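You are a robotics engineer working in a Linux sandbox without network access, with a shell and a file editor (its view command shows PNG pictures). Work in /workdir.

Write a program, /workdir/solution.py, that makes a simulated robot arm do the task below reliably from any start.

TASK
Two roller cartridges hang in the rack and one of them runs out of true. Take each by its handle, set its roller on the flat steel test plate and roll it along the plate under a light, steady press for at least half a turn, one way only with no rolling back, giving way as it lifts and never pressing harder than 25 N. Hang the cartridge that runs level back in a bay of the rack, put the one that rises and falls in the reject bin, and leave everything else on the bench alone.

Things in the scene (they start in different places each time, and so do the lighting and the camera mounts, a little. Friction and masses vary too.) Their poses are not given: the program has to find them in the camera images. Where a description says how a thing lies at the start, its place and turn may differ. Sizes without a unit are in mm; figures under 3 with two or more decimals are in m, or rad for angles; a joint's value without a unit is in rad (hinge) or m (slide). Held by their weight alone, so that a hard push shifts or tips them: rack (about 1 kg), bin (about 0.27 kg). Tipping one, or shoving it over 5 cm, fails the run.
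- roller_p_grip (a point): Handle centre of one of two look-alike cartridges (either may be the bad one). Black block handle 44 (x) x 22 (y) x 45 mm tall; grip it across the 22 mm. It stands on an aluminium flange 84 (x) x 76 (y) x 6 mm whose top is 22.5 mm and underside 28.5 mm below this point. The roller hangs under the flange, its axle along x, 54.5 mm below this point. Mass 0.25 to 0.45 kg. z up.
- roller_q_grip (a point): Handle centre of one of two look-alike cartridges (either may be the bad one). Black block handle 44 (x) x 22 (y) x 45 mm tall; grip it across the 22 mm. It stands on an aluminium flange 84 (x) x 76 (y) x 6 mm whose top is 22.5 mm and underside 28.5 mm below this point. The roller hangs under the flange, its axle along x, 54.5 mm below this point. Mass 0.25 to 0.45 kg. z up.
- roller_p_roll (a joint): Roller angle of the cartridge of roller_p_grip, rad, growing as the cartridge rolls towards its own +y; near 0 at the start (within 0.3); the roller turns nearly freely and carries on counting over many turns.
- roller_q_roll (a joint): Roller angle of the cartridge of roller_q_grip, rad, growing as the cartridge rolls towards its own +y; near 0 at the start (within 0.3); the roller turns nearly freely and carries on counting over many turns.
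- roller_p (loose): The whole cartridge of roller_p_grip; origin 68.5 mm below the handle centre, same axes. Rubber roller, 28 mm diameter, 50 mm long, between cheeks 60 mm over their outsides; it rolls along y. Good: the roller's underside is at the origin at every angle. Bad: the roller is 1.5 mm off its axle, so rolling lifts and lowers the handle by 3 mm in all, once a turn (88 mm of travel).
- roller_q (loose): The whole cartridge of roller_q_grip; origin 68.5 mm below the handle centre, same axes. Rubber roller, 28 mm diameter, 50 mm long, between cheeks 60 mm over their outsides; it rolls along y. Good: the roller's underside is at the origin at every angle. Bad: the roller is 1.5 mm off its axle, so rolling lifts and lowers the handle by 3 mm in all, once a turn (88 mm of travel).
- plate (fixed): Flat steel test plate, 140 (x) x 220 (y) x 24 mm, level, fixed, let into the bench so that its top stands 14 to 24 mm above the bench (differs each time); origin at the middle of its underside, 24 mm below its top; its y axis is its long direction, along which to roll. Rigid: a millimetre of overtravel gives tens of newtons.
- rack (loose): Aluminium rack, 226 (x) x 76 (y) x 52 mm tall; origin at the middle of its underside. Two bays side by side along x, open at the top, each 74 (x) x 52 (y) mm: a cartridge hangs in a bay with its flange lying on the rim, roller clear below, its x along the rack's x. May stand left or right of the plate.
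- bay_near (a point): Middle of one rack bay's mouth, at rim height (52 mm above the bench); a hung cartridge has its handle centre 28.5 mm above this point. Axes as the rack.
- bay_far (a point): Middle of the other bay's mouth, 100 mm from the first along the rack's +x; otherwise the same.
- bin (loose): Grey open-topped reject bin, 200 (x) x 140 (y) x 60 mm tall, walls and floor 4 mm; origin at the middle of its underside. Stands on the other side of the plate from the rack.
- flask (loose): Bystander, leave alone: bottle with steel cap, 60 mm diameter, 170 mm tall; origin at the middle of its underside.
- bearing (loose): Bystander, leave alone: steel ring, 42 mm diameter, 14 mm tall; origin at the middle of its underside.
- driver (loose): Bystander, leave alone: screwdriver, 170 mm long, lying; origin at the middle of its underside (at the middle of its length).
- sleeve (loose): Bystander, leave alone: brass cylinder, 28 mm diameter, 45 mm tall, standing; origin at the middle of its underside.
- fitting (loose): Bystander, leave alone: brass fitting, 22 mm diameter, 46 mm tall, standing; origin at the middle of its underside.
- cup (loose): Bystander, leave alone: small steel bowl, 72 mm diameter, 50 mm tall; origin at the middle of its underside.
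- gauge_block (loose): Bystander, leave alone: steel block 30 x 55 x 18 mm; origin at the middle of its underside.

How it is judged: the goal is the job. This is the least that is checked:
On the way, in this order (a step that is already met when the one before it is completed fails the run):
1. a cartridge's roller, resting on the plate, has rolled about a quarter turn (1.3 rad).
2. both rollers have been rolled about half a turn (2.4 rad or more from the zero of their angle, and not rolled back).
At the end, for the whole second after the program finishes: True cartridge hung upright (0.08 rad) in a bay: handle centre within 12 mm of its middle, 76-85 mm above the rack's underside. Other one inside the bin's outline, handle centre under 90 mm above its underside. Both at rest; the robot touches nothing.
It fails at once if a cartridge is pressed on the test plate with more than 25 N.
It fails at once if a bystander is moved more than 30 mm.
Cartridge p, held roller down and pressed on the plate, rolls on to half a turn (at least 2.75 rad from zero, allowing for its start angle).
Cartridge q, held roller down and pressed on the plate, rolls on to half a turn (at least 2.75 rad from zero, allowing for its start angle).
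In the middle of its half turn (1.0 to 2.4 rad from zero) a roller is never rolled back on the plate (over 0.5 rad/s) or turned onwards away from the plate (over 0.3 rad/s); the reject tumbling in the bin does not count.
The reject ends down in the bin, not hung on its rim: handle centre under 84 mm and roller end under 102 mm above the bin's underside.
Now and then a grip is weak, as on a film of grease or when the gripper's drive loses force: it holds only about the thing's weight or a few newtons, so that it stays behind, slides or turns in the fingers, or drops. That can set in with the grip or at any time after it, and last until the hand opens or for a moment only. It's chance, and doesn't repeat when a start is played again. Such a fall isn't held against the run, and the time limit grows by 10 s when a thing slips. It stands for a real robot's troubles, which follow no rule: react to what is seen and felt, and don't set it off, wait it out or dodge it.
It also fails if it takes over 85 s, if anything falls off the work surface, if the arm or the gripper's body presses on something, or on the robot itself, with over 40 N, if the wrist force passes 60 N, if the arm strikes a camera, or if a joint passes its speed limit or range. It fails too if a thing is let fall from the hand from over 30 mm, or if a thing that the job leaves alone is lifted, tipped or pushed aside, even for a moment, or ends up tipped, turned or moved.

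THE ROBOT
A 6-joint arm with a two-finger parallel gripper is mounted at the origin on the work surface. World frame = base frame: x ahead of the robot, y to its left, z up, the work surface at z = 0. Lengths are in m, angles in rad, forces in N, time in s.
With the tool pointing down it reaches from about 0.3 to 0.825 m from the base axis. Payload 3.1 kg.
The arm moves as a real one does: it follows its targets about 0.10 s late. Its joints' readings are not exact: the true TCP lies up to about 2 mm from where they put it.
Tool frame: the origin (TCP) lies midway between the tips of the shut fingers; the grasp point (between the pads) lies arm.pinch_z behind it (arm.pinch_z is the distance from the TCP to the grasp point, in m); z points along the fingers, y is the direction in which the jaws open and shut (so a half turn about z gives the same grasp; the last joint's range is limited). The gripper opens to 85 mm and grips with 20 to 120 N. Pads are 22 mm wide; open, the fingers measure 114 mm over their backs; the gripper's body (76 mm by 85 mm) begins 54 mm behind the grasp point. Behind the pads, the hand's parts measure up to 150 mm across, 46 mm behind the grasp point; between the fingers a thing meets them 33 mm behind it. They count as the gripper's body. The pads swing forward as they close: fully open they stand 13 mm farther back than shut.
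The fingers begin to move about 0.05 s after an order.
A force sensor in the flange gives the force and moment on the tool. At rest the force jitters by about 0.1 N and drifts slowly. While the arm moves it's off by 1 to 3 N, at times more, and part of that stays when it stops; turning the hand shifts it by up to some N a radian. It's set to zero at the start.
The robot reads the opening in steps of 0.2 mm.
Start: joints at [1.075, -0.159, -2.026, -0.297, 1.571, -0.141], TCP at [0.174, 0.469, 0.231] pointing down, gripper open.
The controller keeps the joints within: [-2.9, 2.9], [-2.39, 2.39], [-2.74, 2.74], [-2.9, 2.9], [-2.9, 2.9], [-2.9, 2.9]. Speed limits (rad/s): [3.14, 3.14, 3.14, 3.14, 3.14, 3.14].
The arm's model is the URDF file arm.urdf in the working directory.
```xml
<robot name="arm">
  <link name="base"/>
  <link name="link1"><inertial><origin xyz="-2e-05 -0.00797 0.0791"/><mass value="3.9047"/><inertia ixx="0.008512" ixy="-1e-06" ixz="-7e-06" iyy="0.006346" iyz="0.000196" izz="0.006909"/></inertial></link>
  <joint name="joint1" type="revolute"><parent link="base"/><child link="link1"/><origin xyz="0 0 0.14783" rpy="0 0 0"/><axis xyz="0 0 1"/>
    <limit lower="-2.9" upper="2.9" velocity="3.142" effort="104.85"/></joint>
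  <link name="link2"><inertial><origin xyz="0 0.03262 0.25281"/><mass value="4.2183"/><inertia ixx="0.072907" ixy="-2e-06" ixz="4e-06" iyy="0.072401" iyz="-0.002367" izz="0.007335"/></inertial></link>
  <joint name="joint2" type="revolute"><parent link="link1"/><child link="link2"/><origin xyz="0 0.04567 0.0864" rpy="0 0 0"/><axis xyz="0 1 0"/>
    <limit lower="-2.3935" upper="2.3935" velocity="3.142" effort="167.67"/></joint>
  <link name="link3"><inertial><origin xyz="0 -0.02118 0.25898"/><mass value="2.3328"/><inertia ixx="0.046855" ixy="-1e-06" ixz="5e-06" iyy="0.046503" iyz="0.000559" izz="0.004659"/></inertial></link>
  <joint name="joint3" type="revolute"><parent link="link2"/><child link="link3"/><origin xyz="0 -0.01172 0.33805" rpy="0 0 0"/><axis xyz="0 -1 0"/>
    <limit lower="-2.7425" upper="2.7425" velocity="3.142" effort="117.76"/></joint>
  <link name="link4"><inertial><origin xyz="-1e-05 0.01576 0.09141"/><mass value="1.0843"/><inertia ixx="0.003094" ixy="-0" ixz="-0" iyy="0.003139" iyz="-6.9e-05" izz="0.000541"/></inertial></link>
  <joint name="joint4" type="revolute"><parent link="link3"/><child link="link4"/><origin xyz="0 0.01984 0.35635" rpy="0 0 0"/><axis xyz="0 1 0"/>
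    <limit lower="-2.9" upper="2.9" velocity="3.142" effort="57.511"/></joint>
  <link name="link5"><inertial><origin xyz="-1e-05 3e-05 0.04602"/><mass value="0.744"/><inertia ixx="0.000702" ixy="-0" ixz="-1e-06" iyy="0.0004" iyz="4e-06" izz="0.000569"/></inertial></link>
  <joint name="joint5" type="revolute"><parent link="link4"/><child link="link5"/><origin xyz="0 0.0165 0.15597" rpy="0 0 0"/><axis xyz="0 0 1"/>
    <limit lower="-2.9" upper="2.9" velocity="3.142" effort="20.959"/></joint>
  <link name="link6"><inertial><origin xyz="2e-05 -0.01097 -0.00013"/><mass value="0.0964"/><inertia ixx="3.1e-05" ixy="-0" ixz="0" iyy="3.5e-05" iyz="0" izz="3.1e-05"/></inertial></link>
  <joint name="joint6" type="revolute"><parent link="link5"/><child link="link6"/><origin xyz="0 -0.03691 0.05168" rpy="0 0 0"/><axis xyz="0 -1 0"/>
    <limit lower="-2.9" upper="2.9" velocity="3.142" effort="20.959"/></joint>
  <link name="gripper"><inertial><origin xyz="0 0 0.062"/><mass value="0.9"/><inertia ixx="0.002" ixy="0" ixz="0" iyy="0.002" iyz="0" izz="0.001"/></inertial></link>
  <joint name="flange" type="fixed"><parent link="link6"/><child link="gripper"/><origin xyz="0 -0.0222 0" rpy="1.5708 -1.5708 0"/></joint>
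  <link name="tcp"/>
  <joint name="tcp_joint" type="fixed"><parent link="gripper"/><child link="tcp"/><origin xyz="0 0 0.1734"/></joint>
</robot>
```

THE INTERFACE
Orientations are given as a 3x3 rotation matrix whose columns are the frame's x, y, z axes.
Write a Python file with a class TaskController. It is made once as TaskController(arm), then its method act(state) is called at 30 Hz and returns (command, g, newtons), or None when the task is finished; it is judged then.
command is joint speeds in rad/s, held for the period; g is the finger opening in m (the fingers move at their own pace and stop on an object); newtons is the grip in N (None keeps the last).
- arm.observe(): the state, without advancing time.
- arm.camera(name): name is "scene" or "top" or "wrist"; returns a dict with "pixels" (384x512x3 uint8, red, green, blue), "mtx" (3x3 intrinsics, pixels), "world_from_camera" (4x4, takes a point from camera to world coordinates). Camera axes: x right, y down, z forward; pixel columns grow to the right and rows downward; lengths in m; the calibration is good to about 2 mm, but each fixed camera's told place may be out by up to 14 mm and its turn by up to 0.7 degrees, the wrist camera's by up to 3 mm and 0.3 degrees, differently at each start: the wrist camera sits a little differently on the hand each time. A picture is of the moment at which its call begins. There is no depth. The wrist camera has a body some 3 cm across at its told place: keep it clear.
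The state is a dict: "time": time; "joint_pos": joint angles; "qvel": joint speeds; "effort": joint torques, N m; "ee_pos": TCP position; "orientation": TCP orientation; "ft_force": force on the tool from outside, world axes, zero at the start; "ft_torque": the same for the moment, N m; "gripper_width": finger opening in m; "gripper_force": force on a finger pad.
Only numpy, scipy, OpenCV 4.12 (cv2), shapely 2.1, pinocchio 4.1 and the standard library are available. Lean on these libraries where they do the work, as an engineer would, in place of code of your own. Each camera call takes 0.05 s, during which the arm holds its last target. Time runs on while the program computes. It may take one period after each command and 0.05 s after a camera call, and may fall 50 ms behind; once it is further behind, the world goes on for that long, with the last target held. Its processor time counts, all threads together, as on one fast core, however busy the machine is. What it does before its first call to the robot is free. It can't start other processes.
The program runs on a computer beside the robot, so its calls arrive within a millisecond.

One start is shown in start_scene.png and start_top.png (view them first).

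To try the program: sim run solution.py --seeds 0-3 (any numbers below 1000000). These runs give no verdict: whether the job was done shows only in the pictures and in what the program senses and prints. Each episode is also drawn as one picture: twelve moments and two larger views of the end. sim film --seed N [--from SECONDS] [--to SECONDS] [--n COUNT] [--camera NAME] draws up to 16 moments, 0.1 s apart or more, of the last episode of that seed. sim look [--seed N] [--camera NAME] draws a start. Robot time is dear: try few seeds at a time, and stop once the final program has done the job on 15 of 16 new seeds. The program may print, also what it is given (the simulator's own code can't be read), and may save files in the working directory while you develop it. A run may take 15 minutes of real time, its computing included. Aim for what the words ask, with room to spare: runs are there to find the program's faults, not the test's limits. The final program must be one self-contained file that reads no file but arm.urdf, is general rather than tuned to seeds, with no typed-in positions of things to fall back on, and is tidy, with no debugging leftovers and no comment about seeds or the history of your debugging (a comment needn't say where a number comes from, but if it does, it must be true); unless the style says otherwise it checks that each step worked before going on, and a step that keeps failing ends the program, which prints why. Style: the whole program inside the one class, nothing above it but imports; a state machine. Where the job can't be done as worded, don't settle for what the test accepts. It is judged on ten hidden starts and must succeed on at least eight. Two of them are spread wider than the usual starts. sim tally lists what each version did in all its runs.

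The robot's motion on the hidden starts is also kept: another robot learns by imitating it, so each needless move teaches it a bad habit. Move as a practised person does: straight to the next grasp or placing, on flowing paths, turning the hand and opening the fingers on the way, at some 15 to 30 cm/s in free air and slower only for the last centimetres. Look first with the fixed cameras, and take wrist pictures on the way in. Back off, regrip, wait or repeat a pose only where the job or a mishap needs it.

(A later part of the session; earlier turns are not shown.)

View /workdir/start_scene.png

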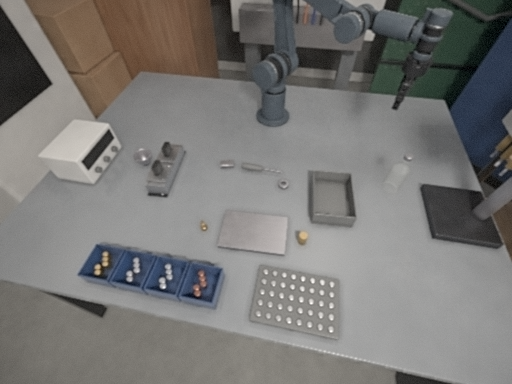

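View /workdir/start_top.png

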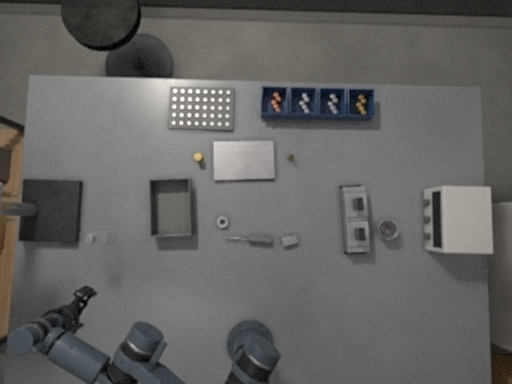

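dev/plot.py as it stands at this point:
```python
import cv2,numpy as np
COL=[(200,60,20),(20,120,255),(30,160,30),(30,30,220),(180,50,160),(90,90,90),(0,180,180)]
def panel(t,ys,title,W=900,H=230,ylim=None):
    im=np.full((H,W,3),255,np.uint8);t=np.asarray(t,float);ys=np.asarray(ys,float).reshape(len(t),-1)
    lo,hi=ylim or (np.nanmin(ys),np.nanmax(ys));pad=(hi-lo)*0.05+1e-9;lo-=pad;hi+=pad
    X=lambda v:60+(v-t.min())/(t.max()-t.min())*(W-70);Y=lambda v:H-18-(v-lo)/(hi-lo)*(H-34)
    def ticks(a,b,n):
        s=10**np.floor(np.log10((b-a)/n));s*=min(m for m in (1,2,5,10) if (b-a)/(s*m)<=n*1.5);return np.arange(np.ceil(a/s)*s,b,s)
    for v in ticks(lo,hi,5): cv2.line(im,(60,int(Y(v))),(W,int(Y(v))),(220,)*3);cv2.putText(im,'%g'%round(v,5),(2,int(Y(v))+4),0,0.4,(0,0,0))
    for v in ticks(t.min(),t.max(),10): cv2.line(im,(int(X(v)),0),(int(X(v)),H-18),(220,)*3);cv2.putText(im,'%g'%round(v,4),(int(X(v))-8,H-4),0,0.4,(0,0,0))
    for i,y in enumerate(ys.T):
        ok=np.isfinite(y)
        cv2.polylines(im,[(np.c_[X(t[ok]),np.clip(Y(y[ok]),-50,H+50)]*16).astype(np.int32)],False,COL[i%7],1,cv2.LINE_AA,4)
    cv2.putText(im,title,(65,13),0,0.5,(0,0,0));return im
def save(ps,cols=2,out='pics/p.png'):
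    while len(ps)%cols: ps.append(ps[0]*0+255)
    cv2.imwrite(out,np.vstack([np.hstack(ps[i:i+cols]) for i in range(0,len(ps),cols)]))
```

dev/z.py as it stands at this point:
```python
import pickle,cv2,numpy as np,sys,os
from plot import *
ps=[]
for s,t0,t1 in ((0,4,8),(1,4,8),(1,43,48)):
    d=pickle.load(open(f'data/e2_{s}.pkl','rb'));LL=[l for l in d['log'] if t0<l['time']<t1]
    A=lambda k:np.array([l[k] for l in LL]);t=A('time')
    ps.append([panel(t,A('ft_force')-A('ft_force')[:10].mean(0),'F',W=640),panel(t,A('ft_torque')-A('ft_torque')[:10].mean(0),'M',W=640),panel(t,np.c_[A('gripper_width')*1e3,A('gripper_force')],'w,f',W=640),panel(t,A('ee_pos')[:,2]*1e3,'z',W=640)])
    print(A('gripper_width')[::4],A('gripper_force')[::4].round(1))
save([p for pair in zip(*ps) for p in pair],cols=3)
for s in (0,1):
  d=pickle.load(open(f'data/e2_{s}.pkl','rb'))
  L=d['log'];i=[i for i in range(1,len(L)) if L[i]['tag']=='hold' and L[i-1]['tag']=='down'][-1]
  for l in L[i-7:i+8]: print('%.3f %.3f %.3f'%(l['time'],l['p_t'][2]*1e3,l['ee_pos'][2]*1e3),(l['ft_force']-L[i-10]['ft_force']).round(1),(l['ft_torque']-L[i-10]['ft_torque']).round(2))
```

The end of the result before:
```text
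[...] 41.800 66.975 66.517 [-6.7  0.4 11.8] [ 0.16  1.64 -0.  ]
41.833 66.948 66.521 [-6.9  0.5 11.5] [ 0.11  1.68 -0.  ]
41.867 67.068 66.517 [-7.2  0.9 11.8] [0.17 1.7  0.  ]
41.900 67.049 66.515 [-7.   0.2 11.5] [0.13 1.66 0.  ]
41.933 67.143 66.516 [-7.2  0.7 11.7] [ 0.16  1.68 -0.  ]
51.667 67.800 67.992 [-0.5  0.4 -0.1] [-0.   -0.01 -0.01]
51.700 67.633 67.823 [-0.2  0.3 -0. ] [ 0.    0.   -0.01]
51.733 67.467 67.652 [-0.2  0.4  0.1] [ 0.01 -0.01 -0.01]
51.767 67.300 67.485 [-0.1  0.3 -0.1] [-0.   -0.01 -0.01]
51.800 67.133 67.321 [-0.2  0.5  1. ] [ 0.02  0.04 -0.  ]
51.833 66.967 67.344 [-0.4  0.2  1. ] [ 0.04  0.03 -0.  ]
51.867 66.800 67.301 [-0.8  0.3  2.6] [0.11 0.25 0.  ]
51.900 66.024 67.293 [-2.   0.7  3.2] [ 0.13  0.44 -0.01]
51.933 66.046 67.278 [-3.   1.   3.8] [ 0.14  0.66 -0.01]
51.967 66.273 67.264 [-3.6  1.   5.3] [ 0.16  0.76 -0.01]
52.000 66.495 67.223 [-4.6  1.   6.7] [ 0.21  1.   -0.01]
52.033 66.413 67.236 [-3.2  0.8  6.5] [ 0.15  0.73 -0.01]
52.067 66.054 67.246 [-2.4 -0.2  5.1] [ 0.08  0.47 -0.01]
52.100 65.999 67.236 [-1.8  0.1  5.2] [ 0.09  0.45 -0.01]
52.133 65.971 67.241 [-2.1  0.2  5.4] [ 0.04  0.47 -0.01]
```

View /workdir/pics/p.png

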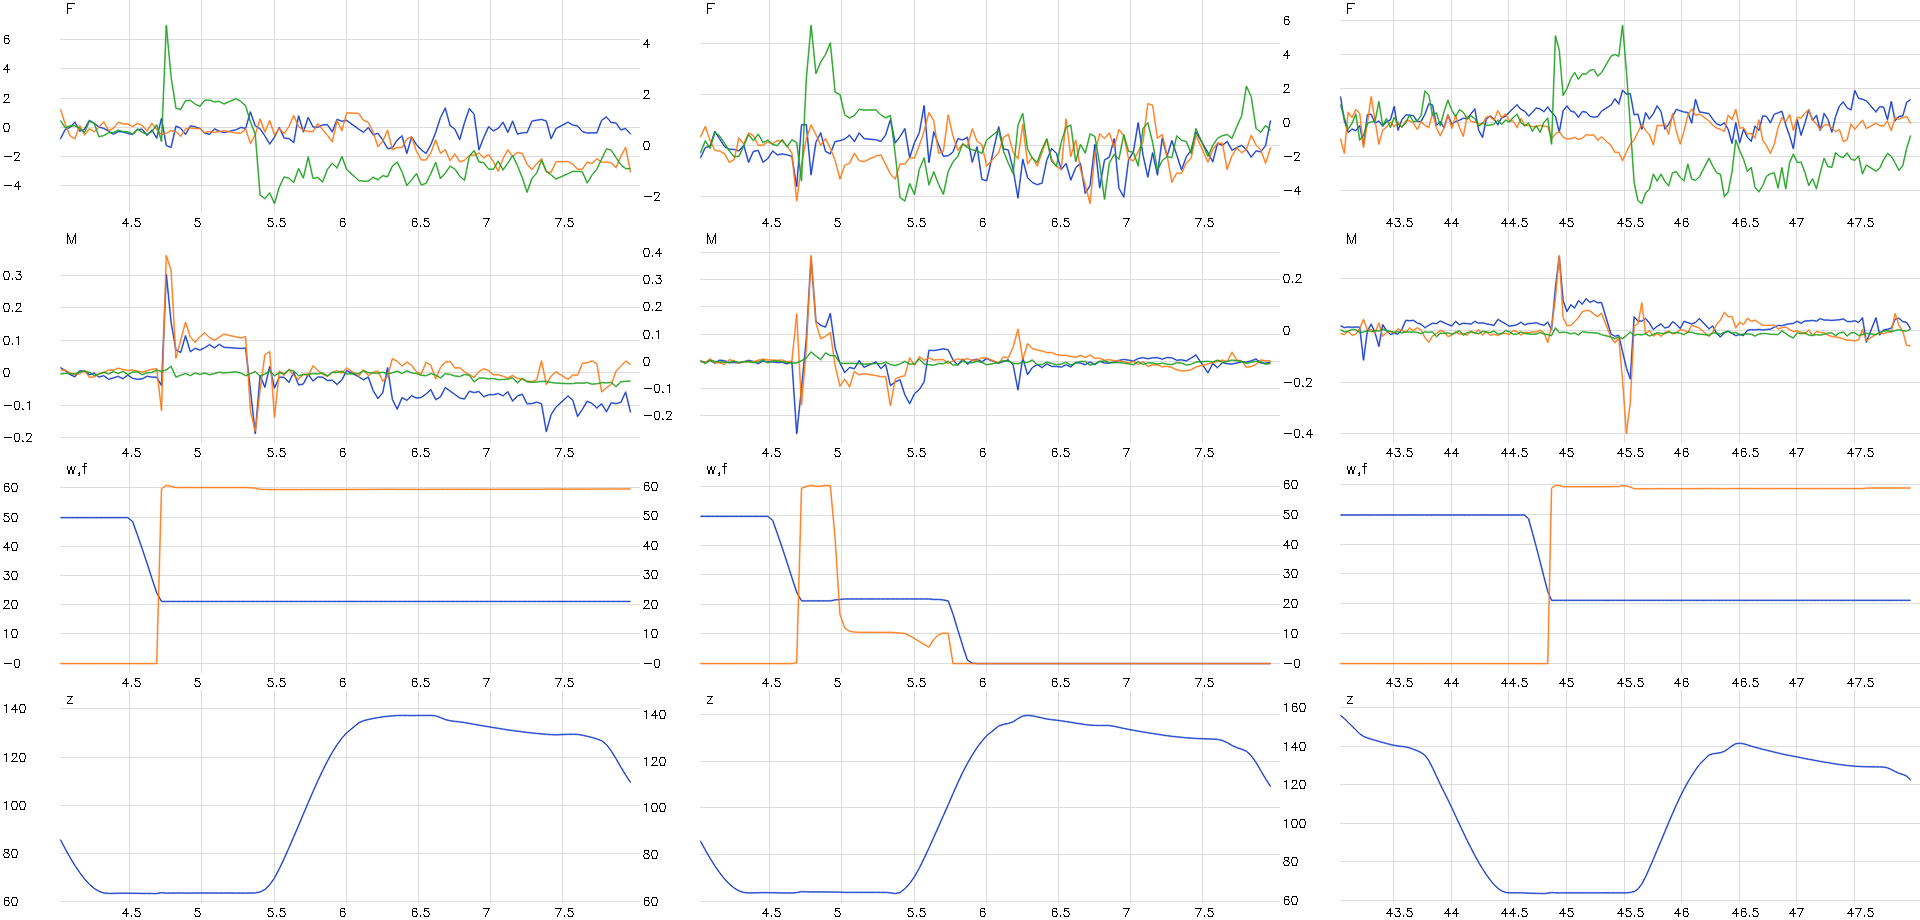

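```bash
cd /workdir; cat > dev/z.py <<'E'
import pickle,cv2,numpy as np,sys,os
from plot import *
import pinocchio as pin
m=pin.buildModelFromUrdf('arm.urdf');da=m.createData()
ps=[]
for s,t0,t1 in ((0,9,26),(0,39,55),(1,49,66)):
    d=pickle.load(open(f'data/e2_{s}.pkl','rb'));LL=[l for l in d['log'] if t0<l['time']<t1]
    A=lambda k:np.array([l[k] for l in LL]);t=A('time');q=A('joint_pos');qt=A('q_t')
    g=np.array([pin.computeGeneralizedGravity(m,da,x).copy() for x in q]);e=A('effort')-g
    qd=np.array([np.interp(t-0.083,t,x) for x in qt.T]).T
    ps.append([panel(t,np.c_[(qd-q)[:,j]*1e3,e[:,j],A('qvel')[:,j]*100],'J%d err mrad, effort, v*100'%(j+1),W=660) for j in range(6)])
save([p for pair in zip(*ps) for p in pair],cols=3)
E
python3 dev/z.py
```

View /workdir/pics/p.png

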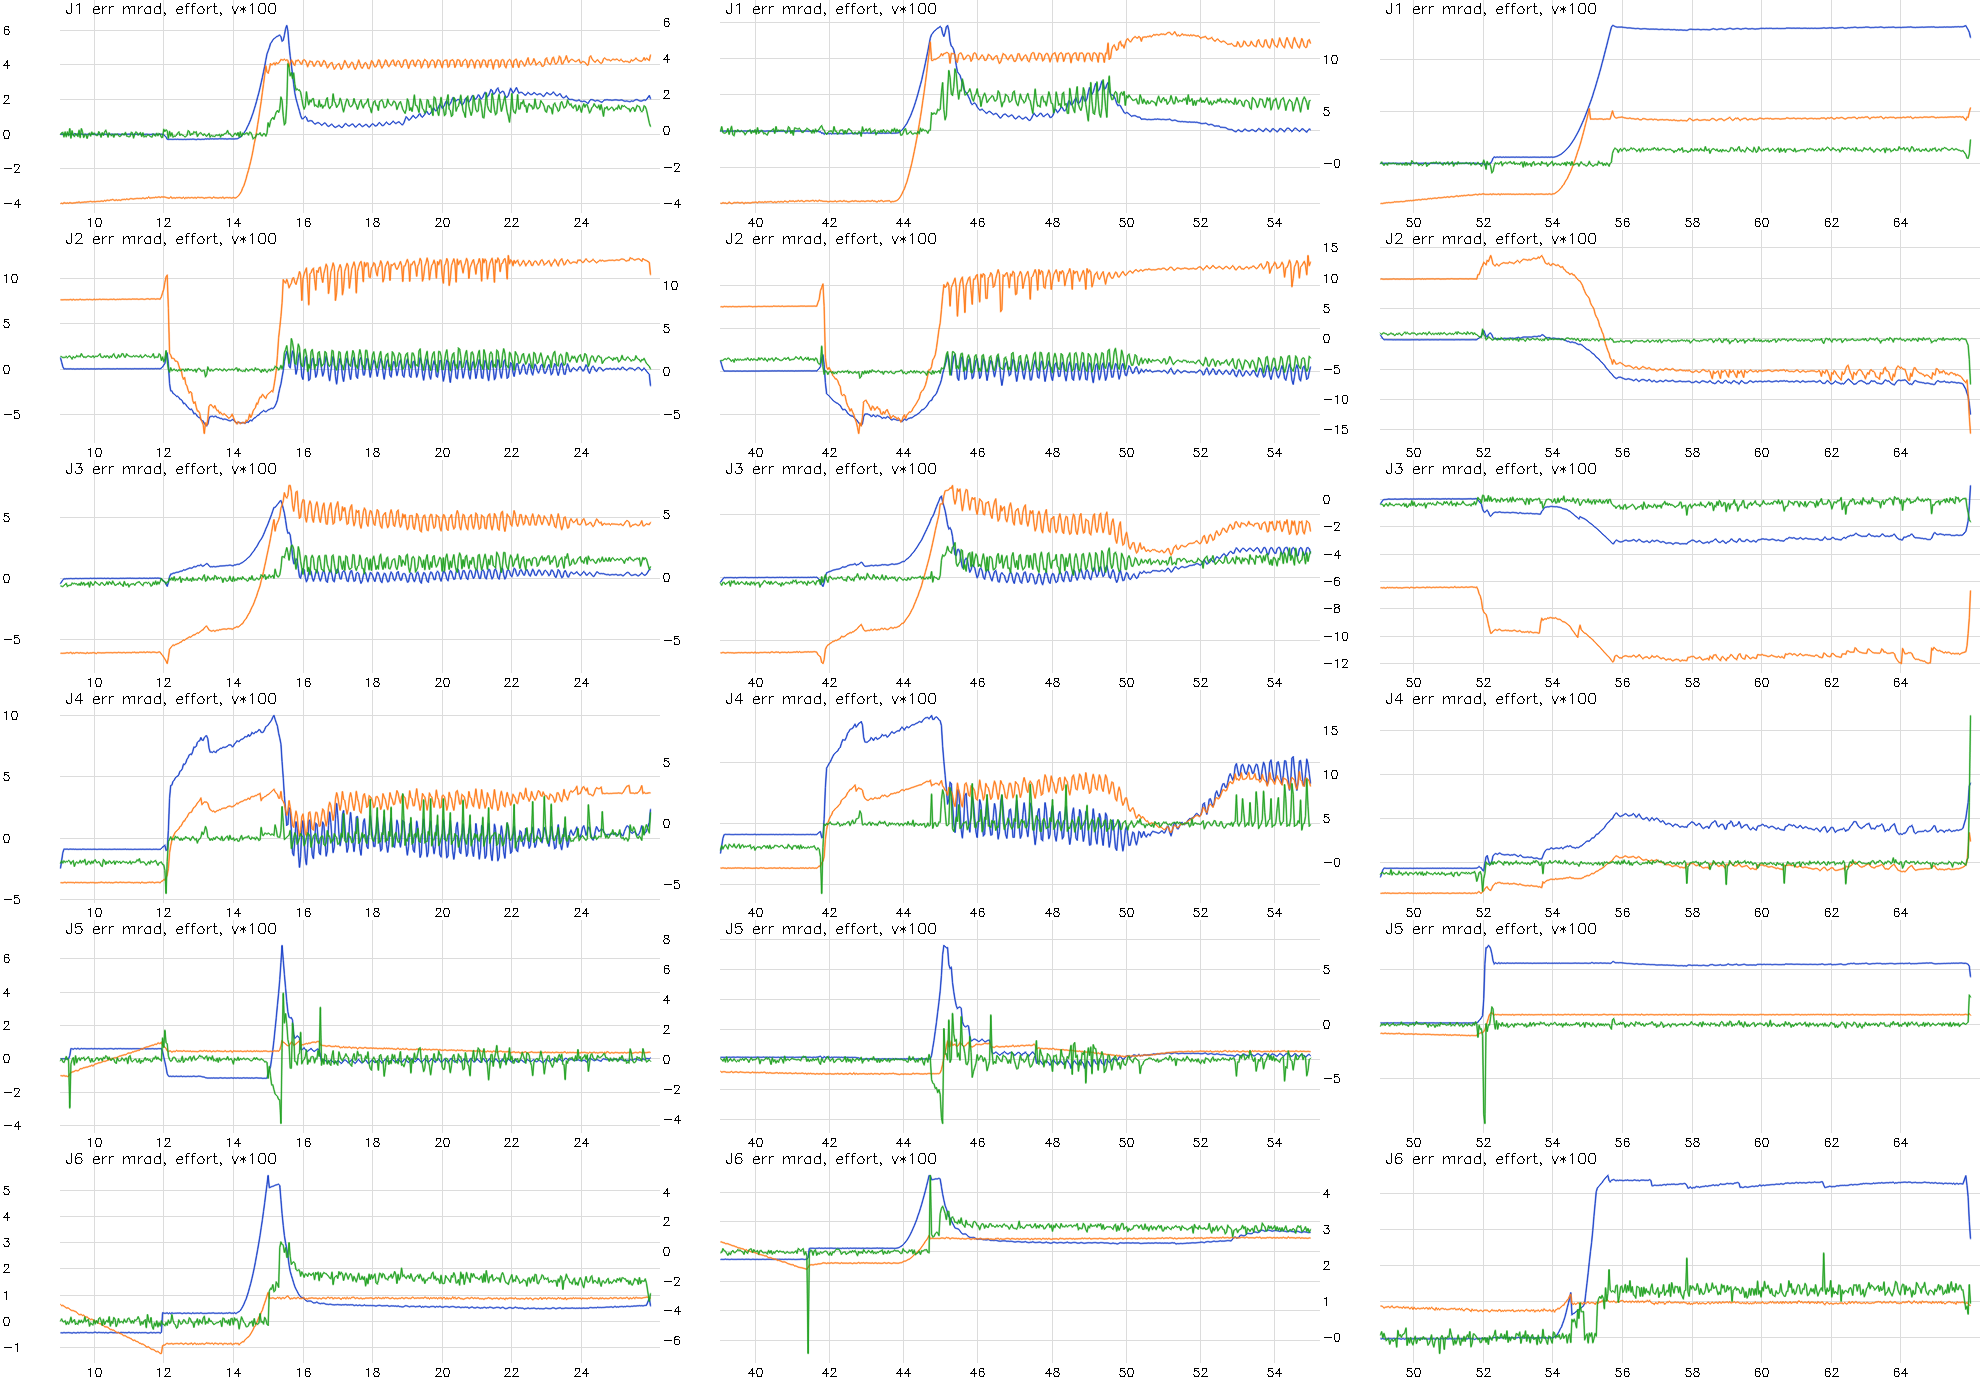

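```bash
cd /workdir; which gcc g++ cc; cat > dev/z.py <<'E'
import pickle,numpy as np
import pinocchio as pin
np.set_printoptions(precision=3,suppress=True,linewidth=190)
m=pin.buildModelFromUrdf('arm.urdf');da=m.createData();fid=m.getFrameId('tcp')
def load(f,t0,t1):
    d=pickle.load(open(f,'rb'));LL=[l for l in d['log'] if t0<l['time']<t1]
    A=lambda k:np.array([l[k] for l in LL]);q=A('joint_pos')
    g=np.array([pin.computeGeneralizedGravity(m,da,x).copy() for x in q])
    return A,g
for f,t0,t1,js in (('data/e2_1.pkl',22.2,36,(1,2,3)),('data/e2_1.pkl',51.9,65,(1,2,3)),('data/e2_0.pkl',12,14.9,(0,1,2,3,4,5)),('data/e2_0.pkl',41.7,44.6,(0,1,2,3,4,5))):
    A,g=load(f,t0-1,t1);t=A('time');ok=t>t0
    for j in js:
        r=A('q_t')[:,j];q=A('joint_pos')[:,j];v=A('qvel')[:,j];y=(A('effort')-g)[:,j]
        X=np.c_[tuple(np.roll(r,k)-q for k in (1,2,3,4))+(v,np.ones(len(t)))][ok]
        c=np.linalg.lstsq(X,y[ok],rcond=None)[0];print(f,j+1,c.round(1),'Kp',c[:4].sum().round(),np.std(X@c-y[ok]).round(3))
# friction in slow free motion
for j in range(6):
  R=[]
  for f in ('data/e2_0.pkl','data/e2_1.pkl'):
    A,g=load(f,0,99);v=A('qvel')[:,j];q=A('joint_pos');tag=A('tag');w=A('gripper_width');t=A('time')
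    vs=np.convolve(np.gradient(q[:,j],t),np.ones(5)/5,'same');a=np.abs(np.gradient(vs,t))
    for i in range(len(t)):
        if 0.003<abs(vs[i])<0.3 and a[i]<0.3 and tag[i] not in('hold','roll','grip'):
            J=pin.computeFrameJacobian(m,da,q[i],fid,pin.LOCAL_WORLD_ALIGNED)
            ld=g[i,j]+(J[2,j]*3.3 if 0.02<w[i]<0.023 else 0)
            R.append((np.sign(vs[i]),abs(ld),abs(vs[i]),A('effort')[i,j]-ld))
  R=np.array(R);X=np.c_[R[:,0],R[:,0]*R[:,1],R[:,0]*R[:,2],np.ones(len(R))]
  W=np.ones(len(R))
  for _ in range(20):
    c=np.linalg.lstsq(X*W[:,None],R[:,3]*W,rcond=None)[0];r=X@c-R[:,3];W=1/np.sqrt(np.abs(r)+.1)
  print(j+1,len(R),c,np.median(np.abs(r)),R[:,1].min(),R[:,1].max())
print(pin.crba(m,da,q[600]).diagonal())
E
python3 dev/z.py
```

```text
data/e2_1.pkl 2 [ 550.4 1512.3  547.7  -53.8  -43.    11.5] Kp 2557.0 0.39
data/e2_1.pkl 3 [-318.9  275.2 1425.1 -172.9  -11.1   -7.5] Kp 1208.0 0.133
data/e2_1.pkl 4 [125.2 142.4 237.1  16.1   0.6  -2.1] Kp 521.0 0.235
data/e2_1.pkl 2 [ 860.3 1311.   271.    31.6 -133.9   11.8] Kp 2474.0 0.362
data/e2_1.pkl 3 [-400.9  656.1  348.7  562.1  -27.    -8.3] Kp 1166.0 0.185
data/e2_1.pkl 4 [ 57.8 320.5 172.2  91.  -10.3  -3. ] Kp 641.0 0.095
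data/e2_0.pkl 1 [-1603.2  3339.5  3417.6 -3702.8    -4.8    -3.3] Kp 1451.0 0.037
data/e2_0.pkl 2 [ 387.3 1599.7  544.3 -263.4  -85.8    7.4] Kp 2268.0 0.206
data/e2_0.pkl 3 [186.1 898.8 399.1 359.1   1.7  -6.2] Kp 1843.0 0.119
data/e2_0.pkl 4 [ 87.3 387.6 145.7 177.6 -24.2  -3.4] Kp 798.0 0.078
data/e2_0.pkl 5 [ 1.193e+09 -3.058e+09  2.563e+09 -6.971e+08  2.300e+00  7.000e-01] Kp 199.0 0.019
data/e2_0.pkl 6 [ 1402.1 -5114.   6389.6 -2288.3     0.7    -1. ] Kp 389.0 0.016
data/e2_0.pkl 1 [ -376.7  1608.9  2734.6 -2479.4    -3.6    -3.7] Kp 1488.0 0.026
data/e2_0.pkl 2 [ 409.4 1566.4  490.2 -229.3  -94.4    7.2] Kp 2237.0 0.241
data/e2_0.pkl 3 [147.1 879.9 338.8 432.3  14.   -6. ] Kp 1798.0 0.121
data/e2_0.pkl 4 [101.7 340.4 163.3 183.2 -19.1  -3.4] Kp 789.0 0.076
data/e2_0.pkl 5 [ 1.516e+08 -2.620e+09  4.892e+09 -2.424e+09 -1.400e+00 -9.000e-01] Kp -30.0 0.016
data/e2_0.pkl 6 [-111.2   20.2  663.3 -182.3    2.    -0.8] Kp 390.0 0.015
1 264 [ 4.014 -0.    -0.298  0.04 ] 0.14265424992407238 0.0 8.7105433976830685e-16
2 1023 [5.505 0.187 1.313 0.159] 0.047359893649039364 11.397785742270903 33.39849047930628
3 766 [ 3.19   0.244  0.339 -0.178] 0.10777611043795421 14.477066055395586 20.00332461509734
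4 1101 [2.264 0.121 0.216 0.018] 0.022943901951615775 4.454868605558276 5.176411191148109
5 370 [ 0.806 10.762 -7.058  0.008] 0.047409156284115184 9.276739368897742e-07 0.013714860499558982
6 218 [     0.918 -19407.986      0.023      0.002] 0.014213249421972884 4.6007416596363935e-10 1.5099269302516154e-06
[1.631 1.851 0.952 0.102 0.016 0.001]
which: no gcc in (/usr/local/sbin:/usr/local/bin:/usr/sbin:/usr/bin:/sbin:/bin)
which: no g++ in (/usr/local/sbin:/usr/local/bin:/usr/sbin:/usr/bin:/sbin:/bin)
which: no cc in (/usr/local/sbin:/usr/local/bin:/usr/sbin:/usr/bin:/sbin:/bin)
```

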